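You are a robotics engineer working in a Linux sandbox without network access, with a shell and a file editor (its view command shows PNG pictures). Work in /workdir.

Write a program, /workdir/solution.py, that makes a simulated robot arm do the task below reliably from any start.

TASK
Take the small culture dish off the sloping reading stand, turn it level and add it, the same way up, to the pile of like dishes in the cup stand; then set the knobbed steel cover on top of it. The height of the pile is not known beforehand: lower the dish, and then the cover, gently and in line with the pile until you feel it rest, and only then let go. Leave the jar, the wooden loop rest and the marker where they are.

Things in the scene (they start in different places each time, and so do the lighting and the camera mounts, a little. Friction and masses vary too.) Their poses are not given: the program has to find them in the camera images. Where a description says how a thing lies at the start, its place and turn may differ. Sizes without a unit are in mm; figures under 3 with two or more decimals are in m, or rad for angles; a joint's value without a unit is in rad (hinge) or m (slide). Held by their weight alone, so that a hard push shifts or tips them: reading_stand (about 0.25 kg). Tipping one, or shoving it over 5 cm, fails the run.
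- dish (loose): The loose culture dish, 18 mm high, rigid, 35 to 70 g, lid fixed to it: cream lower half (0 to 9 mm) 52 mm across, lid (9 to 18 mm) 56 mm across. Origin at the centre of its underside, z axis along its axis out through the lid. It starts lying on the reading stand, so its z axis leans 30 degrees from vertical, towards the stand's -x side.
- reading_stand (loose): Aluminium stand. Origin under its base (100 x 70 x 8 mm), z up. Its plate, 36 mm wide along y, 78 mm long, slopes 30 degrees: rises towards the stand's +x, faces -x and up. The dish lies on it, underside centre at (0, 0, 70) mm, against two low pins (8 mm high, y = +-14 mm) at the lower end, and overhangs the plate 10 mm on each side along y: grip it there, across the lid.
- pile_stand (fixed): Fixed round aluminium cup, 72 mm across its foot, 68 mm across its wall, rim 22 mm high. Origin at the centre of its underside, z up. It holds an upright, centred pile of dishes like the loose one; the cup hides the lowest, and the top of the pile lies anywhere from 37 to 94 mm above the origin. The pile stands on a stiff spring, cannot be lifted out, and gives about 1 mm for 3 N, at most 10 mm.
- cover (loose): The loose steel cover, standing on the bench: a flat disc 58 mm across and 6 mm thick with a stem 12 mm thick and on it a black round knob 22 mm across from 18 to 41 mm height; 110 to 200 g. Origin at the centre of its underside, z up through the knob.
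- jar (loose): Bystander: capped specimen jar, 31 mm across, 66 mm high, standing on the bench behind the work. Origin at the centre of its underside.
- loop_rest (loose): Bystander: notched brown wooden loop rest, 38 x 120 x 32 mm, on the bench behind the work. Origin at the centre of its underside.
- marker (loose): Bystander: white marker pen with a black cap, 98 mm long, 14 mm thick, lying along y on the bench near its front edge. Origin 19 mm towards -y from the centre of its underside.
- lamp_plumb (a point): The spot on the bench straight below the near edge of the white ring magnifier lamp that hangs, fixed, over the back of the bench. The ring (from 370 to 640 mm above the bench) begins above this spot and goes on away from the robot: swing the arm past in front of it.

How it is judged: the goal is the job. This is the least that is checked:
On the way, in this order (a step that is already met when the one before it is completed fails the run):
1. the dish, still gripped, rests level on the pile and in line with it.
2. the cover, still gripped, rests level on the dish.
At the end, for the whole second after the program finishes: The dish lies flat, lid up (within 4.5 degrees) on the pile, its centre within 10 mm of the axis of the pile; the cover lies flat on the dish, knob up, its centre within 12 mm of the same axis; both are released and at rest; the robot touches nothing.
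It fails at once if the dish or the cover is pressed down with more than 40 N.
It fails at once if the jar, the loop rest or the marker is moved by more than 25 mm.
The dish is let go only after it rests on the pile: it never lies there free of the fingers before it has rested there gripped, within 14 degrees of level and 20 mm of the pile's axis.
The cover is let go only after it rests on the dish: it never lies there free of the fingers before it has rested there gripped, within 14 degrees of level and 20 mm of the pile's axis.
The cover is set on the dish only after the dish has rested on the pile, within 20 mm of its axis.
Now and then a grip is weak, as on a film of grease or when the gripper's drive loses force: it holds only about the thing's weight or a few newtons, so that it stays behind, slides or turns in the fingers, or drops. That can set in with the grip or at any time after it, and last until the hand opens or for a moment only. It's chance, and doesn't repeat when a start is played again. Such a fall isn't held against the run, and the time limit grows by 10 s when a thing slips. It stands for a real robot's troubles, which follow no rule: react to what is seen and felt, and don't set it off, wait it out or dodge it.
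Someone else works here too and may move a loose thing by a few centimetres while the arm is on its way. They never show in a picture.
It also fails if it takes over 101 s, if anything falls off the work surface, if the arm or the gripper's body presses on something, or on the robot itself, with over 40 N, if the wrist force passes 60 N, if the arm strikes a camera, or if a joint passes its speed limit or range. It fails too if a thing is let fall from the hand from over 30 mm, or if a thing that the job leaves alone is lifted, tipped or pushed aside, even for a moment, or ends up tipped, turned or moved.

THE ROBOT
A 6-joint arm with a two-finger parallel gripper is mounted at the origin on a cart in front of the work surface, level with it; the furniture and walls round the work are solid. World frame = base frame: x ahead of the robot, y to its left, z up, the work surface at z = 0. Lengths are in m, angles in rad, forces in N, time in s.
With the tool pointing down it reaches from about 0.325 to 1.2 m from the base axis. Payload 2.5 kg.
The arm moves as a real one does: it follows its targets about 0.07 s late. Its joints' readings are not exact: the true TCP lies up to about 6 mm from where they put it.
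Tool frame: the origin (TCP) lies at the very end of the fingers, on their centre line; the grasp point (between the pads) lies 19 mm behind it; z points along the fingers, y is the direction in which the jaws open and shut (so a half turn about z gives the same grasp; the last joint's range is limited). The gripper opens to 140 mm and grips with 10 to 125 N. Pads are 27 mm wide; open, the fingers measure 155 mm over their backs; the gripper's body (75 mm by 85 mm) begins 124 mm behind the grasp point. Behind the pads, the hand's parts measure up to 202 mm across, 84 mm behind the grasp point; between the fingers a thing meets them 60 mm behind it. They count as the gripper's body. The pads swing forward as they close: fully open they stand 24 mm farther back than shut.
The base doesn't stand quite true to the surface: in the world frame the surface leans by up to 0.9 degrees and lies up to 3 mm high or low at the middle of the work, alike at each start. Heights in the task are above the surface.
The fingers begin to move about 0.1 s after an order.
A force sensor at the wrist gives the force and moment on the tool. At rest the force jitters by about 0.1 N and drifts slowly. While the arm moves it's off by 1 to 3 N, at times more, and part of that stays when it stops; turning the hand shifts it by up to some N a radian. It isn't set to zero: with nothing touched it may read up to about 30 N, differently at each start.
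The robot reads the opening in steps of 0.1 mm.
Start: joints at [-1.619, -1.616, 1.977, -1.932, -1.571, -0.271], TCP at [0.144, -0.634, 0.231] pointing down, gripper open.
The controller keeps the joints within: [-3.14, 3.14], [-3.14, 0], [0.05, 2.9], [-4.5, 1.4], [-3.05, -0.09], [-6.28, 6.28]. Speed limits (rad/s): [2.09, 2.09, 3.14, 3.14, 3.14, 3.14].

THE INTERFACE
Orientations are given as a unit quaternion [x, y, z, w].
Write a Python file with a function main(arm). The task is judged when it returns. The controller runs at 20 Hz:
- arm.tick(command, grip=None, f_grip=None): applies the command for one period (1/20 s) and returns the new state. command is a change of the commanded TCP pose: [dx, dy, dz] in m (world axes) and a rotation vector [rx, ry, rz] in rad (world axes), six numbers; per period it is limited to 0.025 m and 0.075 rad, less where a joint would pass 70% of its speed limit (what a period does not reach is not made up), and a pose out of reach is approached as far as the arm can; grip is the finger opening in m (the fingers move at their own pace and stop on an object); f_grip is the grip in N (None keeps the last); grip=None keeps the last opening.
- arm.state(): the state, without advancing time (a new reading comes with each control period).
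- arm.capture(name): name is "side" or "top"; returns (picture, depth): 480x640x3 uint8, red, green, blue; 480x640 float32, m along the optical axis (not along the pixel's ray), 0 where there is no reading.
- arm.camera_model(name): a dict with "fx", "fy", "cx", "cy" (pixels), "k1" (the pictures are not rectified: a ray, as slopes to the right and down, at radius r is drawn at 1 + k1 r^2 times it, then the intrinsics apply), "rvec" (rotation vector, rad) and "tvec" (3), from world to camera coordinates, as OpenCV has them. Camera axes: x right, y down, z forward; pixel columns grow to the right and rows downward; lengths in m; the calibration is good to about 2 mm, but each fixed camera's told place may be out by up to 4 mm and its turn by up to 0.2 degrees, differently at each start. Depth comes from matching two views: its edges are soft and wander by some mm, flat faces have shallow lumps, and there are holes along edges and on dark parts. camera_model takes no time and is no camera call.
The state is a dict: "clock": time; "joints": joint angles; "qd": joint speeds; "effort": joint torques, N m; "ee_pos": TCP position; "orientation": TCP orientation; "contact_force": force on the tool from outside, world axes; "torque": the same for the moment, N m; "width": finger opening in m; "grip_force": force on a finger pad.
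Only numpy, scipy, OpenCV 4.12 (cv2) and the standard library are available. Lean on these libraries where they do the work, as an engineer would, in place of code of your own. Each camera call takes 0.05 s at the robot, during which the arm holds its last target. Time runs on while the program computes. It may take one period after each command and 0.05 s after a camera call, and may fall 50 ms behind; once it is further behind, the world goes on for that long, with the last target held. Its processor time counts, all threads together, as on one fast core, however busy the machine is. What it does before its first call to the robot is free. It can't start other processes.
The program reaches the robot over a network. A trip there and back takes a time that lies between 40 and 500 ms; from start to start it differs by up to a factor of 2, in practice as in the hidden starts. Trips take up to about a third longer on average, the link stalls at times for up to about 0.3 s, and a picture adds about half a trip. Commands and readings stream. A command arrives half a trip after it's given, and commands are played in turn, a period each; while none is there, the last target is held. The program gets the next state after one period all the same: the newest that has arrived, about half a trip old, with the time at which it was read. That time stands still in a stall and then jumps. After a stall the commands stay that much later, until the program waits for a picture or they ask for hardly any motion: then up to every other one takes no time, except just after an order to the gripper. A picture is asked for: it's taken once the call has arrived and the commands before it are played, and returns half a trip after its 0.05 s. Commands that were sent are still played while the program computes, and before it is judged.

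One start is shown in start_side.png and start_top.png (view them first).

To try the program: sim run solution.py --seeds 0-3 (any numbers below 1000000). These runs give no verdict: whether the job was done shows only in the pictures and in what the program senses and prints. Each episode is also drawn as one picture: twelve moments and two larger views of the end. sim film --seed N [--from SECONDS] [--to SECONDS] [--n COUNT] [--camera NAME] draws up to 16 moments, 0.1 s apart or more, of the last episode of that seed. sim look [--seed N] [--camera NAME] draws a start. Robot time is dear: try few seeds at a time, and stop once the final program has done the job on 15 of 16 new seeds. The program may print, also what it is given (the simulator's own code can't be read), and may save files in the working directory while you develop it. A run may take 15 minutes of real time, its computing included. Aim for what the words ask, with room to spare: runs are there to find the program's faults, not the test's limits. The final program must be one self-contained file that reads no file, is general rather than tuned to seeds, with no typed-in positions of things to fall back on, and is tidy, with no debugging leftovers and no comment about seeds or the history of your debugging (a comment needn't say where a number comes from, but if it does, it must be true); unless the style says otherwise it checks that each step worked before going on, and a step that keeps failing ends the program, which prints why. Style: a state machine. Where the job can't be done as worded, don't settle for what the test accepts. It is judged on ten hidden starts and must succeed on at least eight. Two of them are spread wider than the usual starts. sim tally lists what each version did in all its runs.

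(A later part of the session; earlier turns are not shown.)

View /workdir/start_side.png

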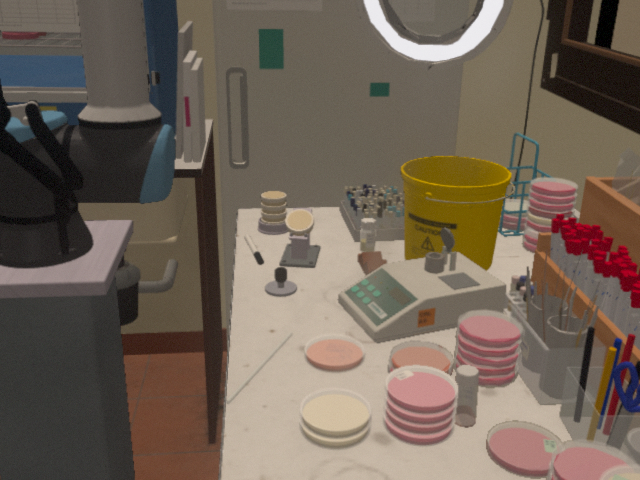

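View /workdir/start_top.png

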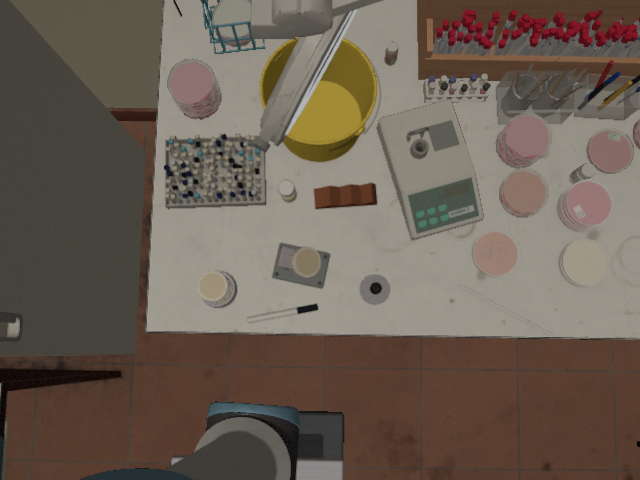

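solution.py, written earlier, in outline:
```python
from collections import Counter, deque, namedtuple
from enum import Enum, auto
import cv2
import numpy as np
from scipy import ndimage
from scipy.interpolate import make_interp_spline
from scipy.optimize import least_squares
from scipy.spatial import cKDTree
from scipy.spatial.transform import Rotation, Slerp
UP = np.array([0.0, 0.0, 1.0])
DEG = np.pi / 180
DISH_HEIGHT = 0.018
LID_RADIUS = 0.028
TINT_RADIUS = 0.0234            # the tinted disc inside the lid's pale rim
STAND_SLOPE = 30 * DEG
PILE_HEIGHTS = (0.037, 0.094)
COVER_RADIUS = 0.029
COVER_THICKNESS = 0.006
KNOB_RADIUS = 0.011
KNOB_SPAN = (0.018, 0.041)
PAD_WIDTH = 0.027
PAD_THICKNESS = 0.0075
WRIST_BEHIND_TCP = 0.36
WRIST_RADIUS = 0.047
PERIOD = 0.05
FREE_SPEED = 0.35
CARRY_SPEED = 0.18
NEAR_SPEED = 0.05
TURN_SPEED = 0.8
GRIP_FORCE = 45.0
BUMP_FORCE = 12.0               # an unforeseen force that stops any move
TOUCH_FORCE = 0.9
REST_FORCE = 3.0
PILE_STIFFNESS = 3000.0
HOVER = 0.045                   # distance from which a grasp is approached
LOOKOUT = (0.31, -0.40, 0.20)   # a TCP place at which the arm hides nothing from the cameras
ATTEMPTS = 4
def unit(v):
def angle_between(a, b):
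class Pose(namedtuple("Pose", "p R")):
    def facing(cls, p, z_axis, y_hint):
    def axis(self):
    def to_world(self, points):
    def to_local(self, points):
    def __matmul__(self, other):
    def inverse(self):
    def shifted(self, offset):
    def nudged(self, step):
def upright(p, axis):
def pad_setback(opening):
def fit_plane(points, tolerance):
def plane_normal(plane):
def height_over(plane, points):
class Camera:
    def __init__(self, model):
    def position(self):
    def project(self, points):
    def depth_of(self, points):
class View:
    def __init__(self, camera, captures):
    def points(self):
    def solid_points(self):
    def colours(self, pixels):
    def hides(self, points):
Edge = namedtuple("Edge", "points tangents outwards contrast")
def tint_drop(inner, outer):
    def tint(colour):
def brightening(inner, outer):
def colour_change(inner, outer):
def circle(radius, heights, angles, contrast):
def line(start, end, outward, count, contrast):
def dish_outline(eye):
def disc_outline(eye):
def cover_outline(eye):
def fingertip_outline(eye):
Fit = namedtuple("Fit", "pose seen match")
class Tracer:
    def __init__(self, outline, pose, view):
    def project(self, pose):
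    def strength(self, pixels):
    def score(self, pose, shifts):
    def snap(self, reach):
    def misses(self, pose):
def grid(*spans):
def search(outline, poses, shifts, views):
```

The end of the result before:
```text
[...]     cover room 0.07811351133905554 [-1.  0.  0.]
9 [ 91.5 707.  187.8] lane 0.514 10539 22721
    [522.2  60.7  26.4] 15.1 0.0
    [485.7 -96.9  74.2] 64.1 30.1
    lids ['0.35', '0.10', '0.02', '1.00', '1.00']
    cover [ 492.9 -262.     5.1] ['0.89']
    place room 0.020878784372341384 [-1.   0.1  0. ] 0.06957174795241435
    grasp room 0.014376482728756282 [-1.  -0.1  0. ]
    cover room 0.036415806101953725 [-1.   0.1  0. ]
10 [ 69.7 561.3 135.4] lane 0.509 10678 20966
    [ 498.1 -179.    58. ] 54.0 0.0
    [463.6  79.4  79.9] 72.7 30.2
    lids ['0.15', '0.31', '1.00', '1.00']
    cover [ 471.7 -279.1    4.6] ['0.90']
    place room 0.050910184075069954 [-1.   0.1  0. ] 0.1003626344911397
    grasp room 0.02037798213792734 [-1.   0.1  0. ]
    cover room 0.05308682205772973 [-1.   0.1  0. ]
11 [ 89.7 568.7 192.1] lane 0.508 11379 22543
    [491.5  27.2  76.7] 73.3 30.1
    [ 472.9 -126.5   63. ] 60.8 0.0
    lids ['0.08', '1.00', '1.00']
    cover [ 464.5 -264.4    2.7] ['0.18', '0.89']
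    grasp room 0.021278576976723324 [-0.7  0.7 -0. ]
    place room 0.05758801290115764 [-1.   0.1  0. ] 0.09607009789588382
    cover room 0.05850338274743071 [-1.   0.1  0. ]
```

```bash
cd /workdir; cat > tail.py <<'E'

import pickle, time
np.set_printoptions(precision=1,suppress=True,linewidth=200)
_fit=fit_outline
LOG={'views':[],'ticks':[]}
CUR=[None]
def fit_outline(outline,guess,views,doubt):
    f=_fit(outline,guess,views,doubt)
    if CUR[0] not in('choose',None) or (len(views)==2):
        print('      fit',CUR[0],outline.__name__,len(views),'p',f.pose.p*1e3,'d',(f.pose.p-guess.p)*1e3,'ang %.1f tilt %.1f seen %.2f match %.2f'%(angle_between(f.pose.axis,guess.axis)/DEG,angle_between(f.pose.axis,UP)/DEG,f.seen,f.match))
    return f
def _wrap(name):
    g=getattr(Job,name)
    def w(self):
        CUR[0]=name;t=time.process_time();c=self.hand.state['clock']
        try: return g(self)
        finally:
            s=self.hand.state
            ex=''
            if name=='register': ex=str([ (c_.R.T@(c_.tvec-self.arm.camera_model(n)['tvec']))*1e3 for n,c_ in self.cameras.items()])
            if name=='choose': ex='scale %.4f pile %s h %.1f bench %s'%(self.cameras['top'].depth_scale,self.scene.pile.p*1e3,self.scene.height(self.scene.pile)*1e3,self.scene.bench*1e3)
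            if name=='inspect': ex='hold %s'%(self.hold.p*1e3)
            print('  [%s] %.1f-%.1f cpu %.2f w %.1f g %.0f'%(name,c,s['clock'],time.process_time()-t,s['width']*1e3,s['grip_force']),s['ee_pos']*1e3,ex)
    setattr(Job,name,w)
for s_ in State:
    if s_ is not State.DONE:_wrap(s_.name.lower())
_look=Job.look
def look(self,name,count=1):
    v=_look(self,name,count)
    LOG['views'].append((CUR[0],name,v.picture.astype('u1'),v.depth.astype('f2'),self.hand.pose._asdict(),self.hand.state['clock'],v.camera.tvec.copy()));return v
Job.look=look
_step=Hand.step
def step(self,pose,opening=None):
    try:_step(self,pose,opening)
    finally:LOG['ticks'].append((CUR[0],self.state,pose.p))
Hand.step=step
_creep=Hand.creep
def creep(self,d,t):
    p=self.pose.p;r=_creep(self,d,t);print('      creep %.1f mm push %.1f'%((self.pose.p-p)@d*1e3,r));return r
Hand.creep=creep
_main=main
def main(arm):
    try:_main(arm)
    finally:
        LOG['m']={n:arm.camera_model(n) for n in('top','side')}
        pickle.dump(LOG,open('/workdir/data/r_%d.pkl'%(abs(LOG['m']['top']['tvec'][0])*1e6),'wb'));print('log',int(abs(LOG['m']['top']['tvec'][0])*1e6))
E
cat solution.py tail.py > dbg.py; sim run dbg.py --seeds 0-1
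```

```text
seed 0: ran (51.83 s, 1.43 s of it while the program computed)
  peaks (forces smoothed over 0.04 s; joint_speed as a share of its limit): {'wrist_N': 6.92, 'joint_speed': 0.41}
  printed:
      [survey] 0.0-0.0 cpu 1.70 w 139.9 g 0 [ 143.6 -633.9  231.2] 
          fit register fingertip_outline 1 p [487.9 -16.8 159.5] d [-0.9  1.2 -1.1] ang 0.0 tilt 140.2 seen 1.00 match 1.00
          fit register fingertip_outline 1 p [484.5 -19.2 160.5] d [-0.3  0.8  0.4] ang 0.0 tilt 140.2 seen 1.00 match 0.97
      [register] 0.0-4.8 cpu 0.94 w 0.0 g 0 [484.8 -20.  160. ] [array([3. , 3.2, 0.5]), array([-0.4,  0.2,  0.6])]
          fit choose dish_outline 2 p [505.5 146.8  76.8] d [-1.5  0.9  1.8] ang 6.4 tilt 31.2 seen 2.00 match 0.95
          fit choose dish_outline 2 p [505.2 146.7  76.8] d [-0.3 -0.1 -0. ] ang 0.9 tilt 30.7 seen 2.00 match 0.94
          fit choose dish_outline 2 p [ 480.9 -112.4   71.5] d [-0.4 -0.3 -0.1] ang 0.0 tilt 0.6 seen 2.00 match 0.97
          fit choose dish_outline 2 p [505.5 146.9  76.7] d [-1.5  1.   1.6] ang 6.5 tilt 31.2 seen 2.00 match 0.95
          fit choose dish_outline 2 p [505.1 146.8  76.7] d [-0.3 -0.1 -0.1] ang 1.0 tilt 30.6 seen 2.00 match 0.92
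          fit choose dish_outline 2 p [ 480.9 -112.4   71.6] d [-0.4 -0.3 -0.2] ang 0.0 tilt 0.6 seen 2.00 match 0.95
          fit choose cover_outline 2 p [ 534.1 -202.     2.7] d [ 0.1 -0.  -0.7] ang 0.0 tilt 0.6 seen 2.00 match 0.83
          fit choose dish_outline 2 p [505.5 146.9  76.7] d [-1.5  1.   1.6] ang 6.5 tilt 31.2 seen 2.00 match 0.95
          fit choose dish_outline 2 p [505.1 146.8  76.7] d [-0.3 -0.1 -0.1] ang 1.0 tilt 30.6 seen 2.00 match 0.92
          fit choose dish_outline 2 p [ 480.9 -112.4   71.6] d [-0.4 -0.3 -0.2] ang 0.0 tilt 0.6 seen 2.00 match 0.95
      [choose] 4.8-4.8 cpu 2.19 w 0.0 g 0 [484.8 -20.  160. ] scale 0.9968 pile [ 480.9 -112.6   89.6] h 85.2 bench [-1.7  9.8  6.2]
      [approach] 4.8-7.2 cpu 0.06 w 77.9 g 0 [502.  123.3 116.7] 
      [reach] 7.2-9.2 cpu 0.05 w 77.9 g 0 [505.1 146.   77.9] 
      [grip] 9.2-10.1 cpu 0.02 w 52.0 g 44 [505.5 145.9  78.3] 
      [carry] 10.1-12.6 cpu 0.06 w 52.0 g 45 [482.2 -98.9 117.1] 
          fit inspect dish_outline 1 p [ 480.4 -112.6  114. ] d [-0.5  0.  -1.6] ang 1.1 tilt 1.6 seen 1.00 match 0.88
      [inspect] 12.6-13.2 cpu 0.06 w 52.0 g 45 [ 480.9 -112.6  117. ] hold [0.  0.  1.4]
          creep 5.7 mm push 4.7
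          fit lower dish_outline 1 p [ 480.3 -113.5   89.3] d [-0.7 -0.8 -0.3] ang 1.7 tilt 2.2 seen 1.00 match 0.98
     16.4 s  the dish rests, pressed with 4.7 N
      [lower] 13.2-16.9 cpu 0.14 w 52.0 g 45 [ 481.2 -112.8   91.6] 
      [release] 16.9-17.6 cpu 0.01 w 74.7 g 0 [ 480.9 -112.7   91.9] 
      [withdraw] 17.6-19.4 cpu 0.04 w 77.9 g 0 [ 330.4 -366.   193.2] 
      [survey] 19.4-20.6 cpu 0.08 w 77.9 g 0 [ 310. -400.  200.] 
          fit choose cover_outline 2 p [ 534.1 -202.     2.7] d [ 0.1 -0.1 -0.8] ang 0.0 tilt 0.5 seen 2.00 match 0.82
          fit choose dish_outline 2 p [ 480.3 -111.1   89.3] d [-0.5  0.4  0.2] ang 0.0 tilt 0.5 seen 2.00 match 0.99
     20.6 s  the dish lies on the pile, 1.6 mm off its axis
      [choose] 20.6-20.6 cpu 0.43 w 77.9 g 0 [ 310. -400.  200.] scale 0.9968 pile [ 480.9 -112.6   89.6] h 85.1 bench [-2.   9.3  6.5]
      [approach] 20.6-23.5 cpu 0.08 w 50.0 g 0 [ 534.2 -202.5   60.7] 
      [reach] 23.5-25.5 cpu 0.06 w 50.0 g 0 [ 534.1 -202.1   15.7] 
      [grip] 25.5-26.6 cpu 0.02 w 19.2 g 44 [ 534.3 -202.3   15.9] 
      [carry] 26.6-29.1 cpu 0.06 w 19.0 g 44 [ 495.6 -152.5  145.9] 
          fit inspect disc_outline 1 p [ 481.2 -115.4  145. ] d [0.5 0.  0.5] ang 1.3 tilt 3.2 seen 1.00 match 0.58
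      [inspect] 29.1-29.8 cpu 0.09 w 19.0 g 44 [ 480.9 -112.9  154.4] hold [ 2.6 -0.5  9.4]
          creep 3.0 mm push 4.3
          fit lower disc_outline 1 p [ 478.1 -110.5  108. ] d [-2.8  2.3  0.5] ang 5.5 tilt 5.0 seen 1.00 match 0.75
      [lower] 29.8-33.0 cpu 0.18 w 19.0 g 44 [ 480.7 -111.   120.3] 
     33.0 s  LOWER: the cover is not seen to lie level on the pile
      [carry] 33.0-34.2 cpu 0.04 w 19.0 g 44 [ 480.4 -111.3  141.4] 
          fit inspect disc_outline 1 p [ 474.  -123.3  116.3] d [-5.6 -0.  -0.7] ang 0.6 tilt 25.1 seen 1.00 match 0.67
      [inspect] 34.2-34.9 cpu 0.11 w 19.0 g 44 [ 480.5 -110.8  151. ] hold [15.4  5.6 33.6]
          creep 11.1 mm push 0.0
          fit lower disc_outline 1 p [ 480.3 -109.8  108.5] d [-0.6  3.   1. ] ang 5.9 tilt 6.4 seen 1.00 match 0.65
      [lower] 34.9-39.2 cpu 0.23 w 19.0 g 44 [ 486.3 -116.5  139.2] 
     39.2 s  LOWER: the cover is not seen to lie level on the pile
      [carry] 39.2-40.5 cpu 0.04 w 19.0 g 44 [ 486.3 -118.5  171.3] 
          fit inspect disc_outline 1 p [ 486.5 -116.7  167.8] d [ 0.3  0.4 -1. ] ang 1.5 tilt 18.4 seen 1.00 match 0.60
      [inspect] 40.5-41.1 cpu 0.11 w 19.0 g 44 [ 486.3 -116.6  178.3] hold [ 5.4 -0.2  9. ]
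          creep 2.1 mm push 3.9
          fit lower disc_outline 1 p [ 480.4 -111.   107.9] d [-0.6  1.8  0.4] ang 4.3 tilt 4.9 seen 1.00 match 0.75
     45.5 s  the cover rests, pressed with 3.9 N
      [lower] 41.1-46.0 cpu 0.19 w 19.0 g 45 [ 481.3 -109.7  121.9] 
      [release] 46.0-46.9 cpu 0.02 w 46.9 g 0 [ 481.  -109.4  121.7] 
      [withdraw] 46.9-49.0 cpu 0.05 w 50.0 g 0 [ 323.6 -377.5  231.8] 
      [survey] 49.0-50.3 cpu 0.68 w 50.0 g 0 [ 310.  -400.   231.8] 
          fit choose cover_outline 2 p [ 480.3 -113.6  105.9] d [-0.3  0.   0.7] ang 0.0 tilt 0.6 seen 2.00 match 0.80
     50.3 s  done: the cover lies on the dish, 1.0 mm off the axis
      [choose] 50.3-50.3 cpu 0.15 w 50.0 g 0 [ 310.  -400.   231.8] scale 0.9968 pile [ 480.9 -112.6   89.6] h 85.2 bench [-1.3  9.7  6.1]
    log 106913
seed 1: ran (49.15 s, 2.56 s of it while the program computed)
  peaks (forces smoothed over 0.04 s; joint_speed as a share of its limit): {'wrist_N': 10.33, 'joint_speed': 0.4}
  printed:
      [survey] 0.0-0.0 cpu 2.21 w 139.9 g 0 [ 143.6 -634.   231.2] 
          fit register fingertip_outline 1 p [436.8 -12.9 158.8] d [ 0.1  1.  -1. ] ang 0.0 tilt 140.7 seen 1.00 match 1.00
          fit register fingertip_outline 1 p [442.4 -20.3 159. ] d [-0.1  0.8  0.9] ang 0.0 tilt 140.7 seen 1.00 match 0.81
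      [register] 0.0-5.2 cpu 0.75 w 0.0 g 0 [438.6 -20.  160. ] [array([-1.9,  6.9,  0.5]), array([ 3.8, -0.4, -1. ])]
          fit choose dish_outline 2 p [512.9 -64.2  73.9] d [1.3 0.8 0.6] ang 2.8 tilt 30.9 seen 2.00 match 0.84
          fit choose dish_outline 2 p [513.3 -64.2  73.9] d [ 0.4 -0.1  0. ] ang 0.8 tilt 30.8 seen 2.00 match 0.91
          fit choose dish_outline 2 p [504.8  93.9  43.3] d [ 0.6  0.2 -0.4] ang 0.0 tilt 0.7 seen 1.96 match 0.96
          fit choose dish_outline 2 p [513.  -64.2  74. ] d [1.5 0.9 0.3] ang 3.1 tilt 31.0 seen 2.00 match 0.84
          fit choose dish_outline 2 p [513.3 -64.2  74. ] d [ 0.3 -0.   0.1] ang 0.6 tilt 30.8 seen 2.00 match 0.92
          fit choose dish_outline 2 p [504.8  93.9  43.2] d [0.5 0.1 0. ] ang 0.0 tilt 0.7 seen 1.96 match 0.94
          fit choose cover_outline 2 p [ 476.5 -347.     1.2] d [-0.   0.2  0.8] ang 0.0 tilt 0.7 seen 2.00 match 0.80
          fit choose dish_outline 2 p [513.  -64.2  74. ] d [1.5 0.9 0.3] ang 3.1 tilt 31.0 seen 2.00 match 0.84
          fit choose dish_outline 2 p [513.3 -64.2  74. ] d [ 0.3 -0.   0.1] ang 0.6 tilt 30.8 seen 2.00 match 0.92
          fit choose dish_outline 2 p [504.8  93.9  43.2] d [0.5 0.1 0. ] ang 0.0 tilt 0.7 seen 1.96 match 0.94
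      [choose] 5.2-5.2 cpu 2.22 w 0.0 g 0 [438.6 -20.  160. ] scale 0.9982 pile [504.8  93.7  61.2] h 55.4 bench [-1.2 12.4  5.3]
      [approach] 5.2-8.1 cpu 0.06 w 77.9 g 0 [506.5 -86.9 113.9] 
      [reach] 8.1-10.0 cpu 0.06 w 77.9 g 0 [513.1 -64.9  75.2] 
      [grip] 10.0-10.9 cpu 0.02 w 52.1 g 44 [513.4 -65.2  75.5] 
      [carry] 10.9-12.9 cpu 0.06 w 52.0 g 45 [504.9  84.1 116. ] 
          fit inspect dish_outline 1 p [502.2  93.9 112.9] d [-2.6  0.2 -1.6] ang 1.4 tilt 2.1 seen 1.00 match 0.85
      [inspect] 12.9-13.6 cpu 0.07 w 52.0 g 45 [504.7  93.7 115.9] hold [0.  0.  1.4]
     13.6 s  INSPECT: the dish has shifted in the fingers
          fit remeasure dish_outline 2 p [503.4  95.1 127.3] d [-1.5  0.4  0.5] ang 1.9 tilt 44.2 seen 2.00 match 0.85
      [remeasure] 13.6-17.9 cpu 0.38 w 52.0 g 45 [506.2  93.2 119.3] 
          fit inspect dish_outline 1 p [503.2  93.8 112.6] d [-1.6  0.1 -2. ] ang 1.4 tilt 0.7 seen 1.00 match 0.90
      [inspect] 17.9-18.5 cpu 0.08 w 52.0 g 45 [506.2  93.  115.9] hold [-0.7  1.5  1.2]
          creep 5.1 mm push 11.0
          fit lower dish_outline 1 p [505.2  93.5  61.3] d [ 0.3 -0.2  0.1] ang 0.6 tilt 1.4 seen 1.00 match 0.92
     22.8 s  the dish rests, pressed with 11.0 N
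      [lower] 18.5-23.2 cpu 0.15 w 52.0 g 46 [507.   92.8  64. ] 
      [release] 23.2-24.0 cpu 0.01 w 75.0 g 0 [506.2  92.9  66. ] 
      [withdraw] 24.0-26.6 cpu 0.06 w 77.9 g 0 [ 317.7 -380.7  198.1] 
      [survey] 26.6-27.8 cpu 0.09 w 77.9 g 0 [ 310. -400.  200.] 
          fit choose cover_outline 2 p [ 476.5 -347.1    1.1] d [-0.   0.1  0.6] ang 0.0 tilt 0.7 seen 2.00 match 0.83
          fit choose dish_outline 2 p [503.3  93.7  61.4] d [ 0.   0.5 -0.2] ang 0.0 tilt 0.7 seen 2.00 match 0.95
     27.8 s  the dish lies on the pile, 1.5 mm off its axis
      [choose] 27.8-27.8 cpu 0.60 w 77.9 g 0 [ 310. -400.  200.] scale 0.9982 pile [504.8  93.7  61.2] h 55.3 bench [-0.4 12.2  5. ]
      [approach] 27.8-30.4 cpu 0.07 w 50.0 g 0 [ 476.5 -347.8   59. ] 
      [reach] 30.4-32.2 cpu 0.05 w 50.0 g 0 [ 476.5 -347.2   14. ] 
      [grip] 32.2-33.2 cpu 0.02 w 19.2 g 44 [ 476.7 -347.4   14.3] 
      [carry] 33.2-37.4 cpu 0.10 w 19.2 g 44 [504.   81.7 125.8] 
          fit inspect disc_outline 1 p [503.4  78.7 106.4] d [-0.3  0.   0. ] ang 2.8 tilt 26.5 seen 1.00 match 0.65
      [inspect] 37.4-38.0 cpu 0.11 w 19.2 g 44 [504.7  93.4 126. ] hold [15.   0.3 19.4]
          creep 6.0 mm push 11.5
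          fit lower disc_outline 1 p [504.5  96.4  80.2] d [-0.3  3.   1. ] ang 3.1 tilt 2.4 seen 1.00 match 0.58
     42.4 s  the cover rests, pressed with 11.5 N
      [lower] 38.0-42.9 cpu 0.22 w 19.2 g 45 [506.   97.6 103.9] 
      [release] 42.9-43.7 cpu 0.02 w 44.1 g 0 [505.4  97.6 106.2] 
      [withdraw] 43.7-46.4 cpu 0.07 w 50.0 g 0 [ 318.2 -379.6  221.9] 
      [survey] 46.4-47.6 cpu 0.60 w 50.0 g 0 [ 310.  -400.   221.9] 
          fit choose cover_outline 2 p [504.5  99.2  79.5] d [-0.1 -0.3  2.1] ang 0.0 tilt 0.7 seen 2.00 match 0.79
     47.6 s  done: the cover lies on the dish, 5.8 mm off the axis
      [choose] 47.6-47.6 cpu 0.19 w 50.0 g 0 [ 310.  -400.   221.9] scale 0.9982 pile [504.8  93.7  61.2] h 55.7 bench [-0.7 12.1  4.8]
    log 114766
seed 0 drawn, picture: /workdir/pics/film_15_0.png
seed 1 drawn, picture: /workdir/pics/film_15_1.png
2 run
```

```bash
cd /workdir; cat > show.py <<'E'
import sys,pickle
from solution import *
ims=[]
for a in sys.argv[2:]:
  L=pickle.load(open('data/r_%s.pkl'%a,'rb'))
  for st,n,im,de,pose,t,tv in L['views']:
    if sys.argv[1]!='all' and st not in sys.argv[1].split(','): continue
    c=Camera(L['m'][n]);c.tvec=tv
    if st=='survey': uv=c.project(np.array([.5,-.06,.03]));S=240 if n=='top' else 160
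    else: uv=c.project(pose['p']-[0,0,.005]);S=80
    x=cv2.getRectSubPix(im[...,::-1].copy(),(S,S),tuple(np.round(uv)+.5));x=cv2.resize(x,(320,320),interpolation=cv2.INTER_CUBIC)
    cv2.putText(x,'%s %.1f'%(st,t),(3,14),0,.5,(0,255,255));ims.append(x)
while len(ims)%6:ims.append(ims[0]*0)
cv2.imwrite('a.png',np.vstack([np.hstack(ims[i:i+6]) for i in range(0,len(ims),6)]))
E
python3 show.py register,approach,reach,inspect,lower,remeasure 106913 114766
python3 - <<'E'
import pickle,numpy as np
for a in (106913,114766):
  L=pickle.load(open('/workdir/data/r_%d.pkl'%a,'rb'))
  print([(round(s['width']*1e3,1),round(s['grip_force'])) for n,s,p in L['ticks'] if n in('grip','release')])
  print([(round(s['ee_pos'][2]*1e3,1),round(p[2]*1e3,1),round(s['contact_force'][2],1)) for n,s,p in L['ticks'] if n in('lower',)][20:75].__repr__().replace('np.float64',''))
E
```

View /workdir/a.png

```text
[(77.9, 0), (77.9, 0), (77.9, 0), (77.9, 0), (77.9, 0), (77.9, 0), (77.9, 0), (74.4, 0), (72.5, 0), (67.4, 0), (66.8, 0), (65.1, 0), (63.2, 0), (60.3, 0), (56.2, 0), (54.1, 11), (52.0, 44), (52.0, 44), (52.0, 44), (52.0, 45), (52.0, 45), (52.0, 45), (52.0, 45), (52.0, 45), (52.0, 45), (53.8, 14), (57.5, 0), (59.5, 0), (62.4, 0), (65.3, 0), (66.3, 0), (71.9, 0), (74.7, 0), (50.0, 0), (50.0, 0), (50.0, 0), (50.0, 0), (50.0, 0), (50.0, 0), (50.0, 0), (50.0, 0), (43.4, 0), (41.6, 0), (41.5, 0), (41.5, 0), (41.5, 0), (38.8, 0), (34.2, 0), (33.2, 0), (30.3, 0), (25.1, 0), (22.3, 0), (20.1, 24), (19.3, 42), (19.2, 44), (19.0, 45), (19.0, 45), (19.0, 45), (19.0, 45), (19.0, 45), (19.0, 45), (19.0, 45), (21.8, 0), (24.5, 0), (27.3, 0), (30.2, 0), (33.0, 0), (36.8, 0), (39.6, 0), (41.2, 0), (42.4, 0), (46.9, 0)]
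[((100.3), (97.0), (-9.8)), ((99.4), (97.0), (-9.8)), ((98.7), (97.0), (-9.7)), ((98.0), (97.0), (-9.9)), ((97.5), (97.0), (-9.8)), ((97.2), (97.0), (-9.7)), ((97.0), (97.0), (-9.6)), ((96.9), (97.0), (-9.7)), ((96.9), (97.0), (-9.8)), ((96.9), (97.0), (-9.8)), ((96.9), (97.0), (-9.7)), ((97.0), (96.7), (-9.7)), ((96.9), (96.4), (-9.7)), ((97.0), (96.1), (-9.6)), ((97.0), (95.8), (-9.7)), ((96.9), (95.5), (-9.7)), ((96.9), (95.2), (-9.7)), ((96.7), (95.2), (-9.6)), ((96.5), (94.9), (-9.8)), ((96.2), (94.6), (-9.7)), ((95.9), (94.6), (-9.7)), ((95.7), (94.3), (-9.6)), ((95.4), (94.0), (-9.8)), ((95.2), (93.7), (-9.9)), ((95.1), (93.4), (-9.6)), ((94.8), (93.4), (-9.6)), ((94.6), (93.1), (-9.7)), ((94.4), (92.8), (-9.6)), ((94.1), (92.5), (-9.8)), ((93.8), (92.5), (-10.0)), ((93.6), (92.2), (-9.9)), ((93.2), (91.9), (-9.0)), ((93.0), (91.6), (-8.5)), ((92.8), (91.3), (-7.9)), ((92.6), (91.3), (-7.5)), ((92.4), (91.3), (-7.1)), ((92.2), (91.3), (-6.3)), ((91.9), (91.3), (-5.8)), ((91.7), (91.3), (-5.3)), ((91.6), (91.3), (-5.0)), ((91.6), (91.3), (-5.0)), ((91.6), (91.3), (-5.0)), ((91.6), (91.3), (-5.1)), ((91.6), (91.3), (-5.2)), ((91.6), (91.3), (-5.0)), ((91.6), (91.8), (-5.0)), ((154.4), (154.5), (-11.0)), ((154.4), (154.5), (-11.1)), ((154.4), (154.3), (-11.1)), ((154.4), (153.9), (-11.0)), ((154.4), (153.1), (-10.9)), ((154.4), (151.9), (-10.8)), ((154.3), (150.3), (-10.7)), ((154.3), (148.3), (-10.7)), ((154.3), (146.0), (-10.7))]
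[(77.9, 0), (77.9, 0), (77.9, 0), (77.9, 0), (77.9, 0), (77.9, 0), (75.8, 0), (72.7, 0), (70.0, 0), (67.1, 0), (64.4, 0), (61.4, 0), (59.5, 0), (56.6, 1), (55.7, 0), (52.1, 44), (52.1, 44), (52.1, 44), (52.0, 46), (52.0, 46), (52.0, 46), (52.0, 46), (52.0, 45), (52.0, 45), (54.3, 7), (55.8, 0), (57.7, 0), (60.6, 0), (63.3, 0), (66.3, 0), (69.3, 0), (71.9, 0), (75.0, 0), (50.0, 0), (50.0, 0), (50.0, 0), (50.0, 0), (50.0, 0), (50.0, 0), (50.0, 0), (44.5, 0), (41.6, 0), (38.9, 0), (36.1, 0), (33.2, 0), (30.3, 0), (27.7, 0), (26.4, 0), (24.6, 0), (21.8, 0), (19.9, 28), (19.2, 44), (19.2, 44), (19.2, 45), (19.2, 45), (19.2, 45), (19.2, 45), (19.2, 44), (19.2, 44), (20.1, 26), (21.9, 0), (24.6, 0), (28.4, 0), (30.2, 0), (33.0, 0), (35.8, 0), (38.4, 0), (42.5, 0), (44.1, 0)]
[((89.1), (77.1), (-2.9)), ((87.8), (75.8), (-3.1)), ((84.3), (74.7), (-3.0)), ((81.7), (73.7), (-2.9)), ((80.4), (72.7), (-2.8)), ((78.7), (71.8), (-3.1)), ((77.0), (70.9), (-3.1)), ((75.8), (70.1), (-3.2)), ((74.7), (69.4), (-3.1)), ((73.6), (69.0), (-2.8)), ((73.2), (68.7), (-2.9)), ((71.7), (68.5), (-2.8)), ((70.9), (68.5), (-3.3)), ((70.2), (68.5), (-3.0)), ((69.4), (68.5), (-3.0)), ((69.0), (68.5), (-3.1)), ((68.7), (68.5), (-3.2)), ((68.5), (68.5), (-3.2)), ((68.5), (68.5), (-3.1)), ((68.4), (68.5), (-3.1)), ((68.4), (68.5), (-3.1)), ((68.4), (68.5), (-3.1)), ((68.4), (68.2), (-3.1)), ((68.4), (67.9), (-3.1)), ((68.4), (67.6), (-3.0)), ((68.4), (67.3), (-2.9)), ((68.4), (67.0), (-3.0)), ((68.4), (66.7), (-2.9)), ((68.2), (66.7), (-3.1)), ((67.8), (66.4), (-3.2)), ((67.5), (66.1), (-3.0)), ((67.4), (65.8), (-3.0)), ((66.9), (65.8), (-3.0)), ((66.7), (65.5), (-3.3)), ((66.6), (65.2), (-3.1)), ((66.3), (64.9), (-3.0)), ((66.1), (64.6), (-3.0)), ((65.8), (64.3), (-3.2)), ((65.7), (64.0), (-3.0)), ((65.5), (64.0), (-2.9)), ((65.1), (63.7), (-2.1)), ((65.0), (63.4), (-1.1)), ((64.7), (63.4), (0.5)), ((64.5), (63.4), (2.4)), ((64.4), (63.4), (4.0)), ((64.3), (63.4), (4.2)), ((64.2), (63.4), (6.0)), ((64.1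), (63.4), (7.9)), ((64.0), (63.4), (8.1)), ((64.0), (63.4), (8.0)), ((64.0), (63.4), (7.9)), ((64.0), (63.4), (7.8)), ((64.1), (63.4), (7.9)), ((64.0), (63.4), (7.9)), ((64.0), (63.4), (7.9))]
```

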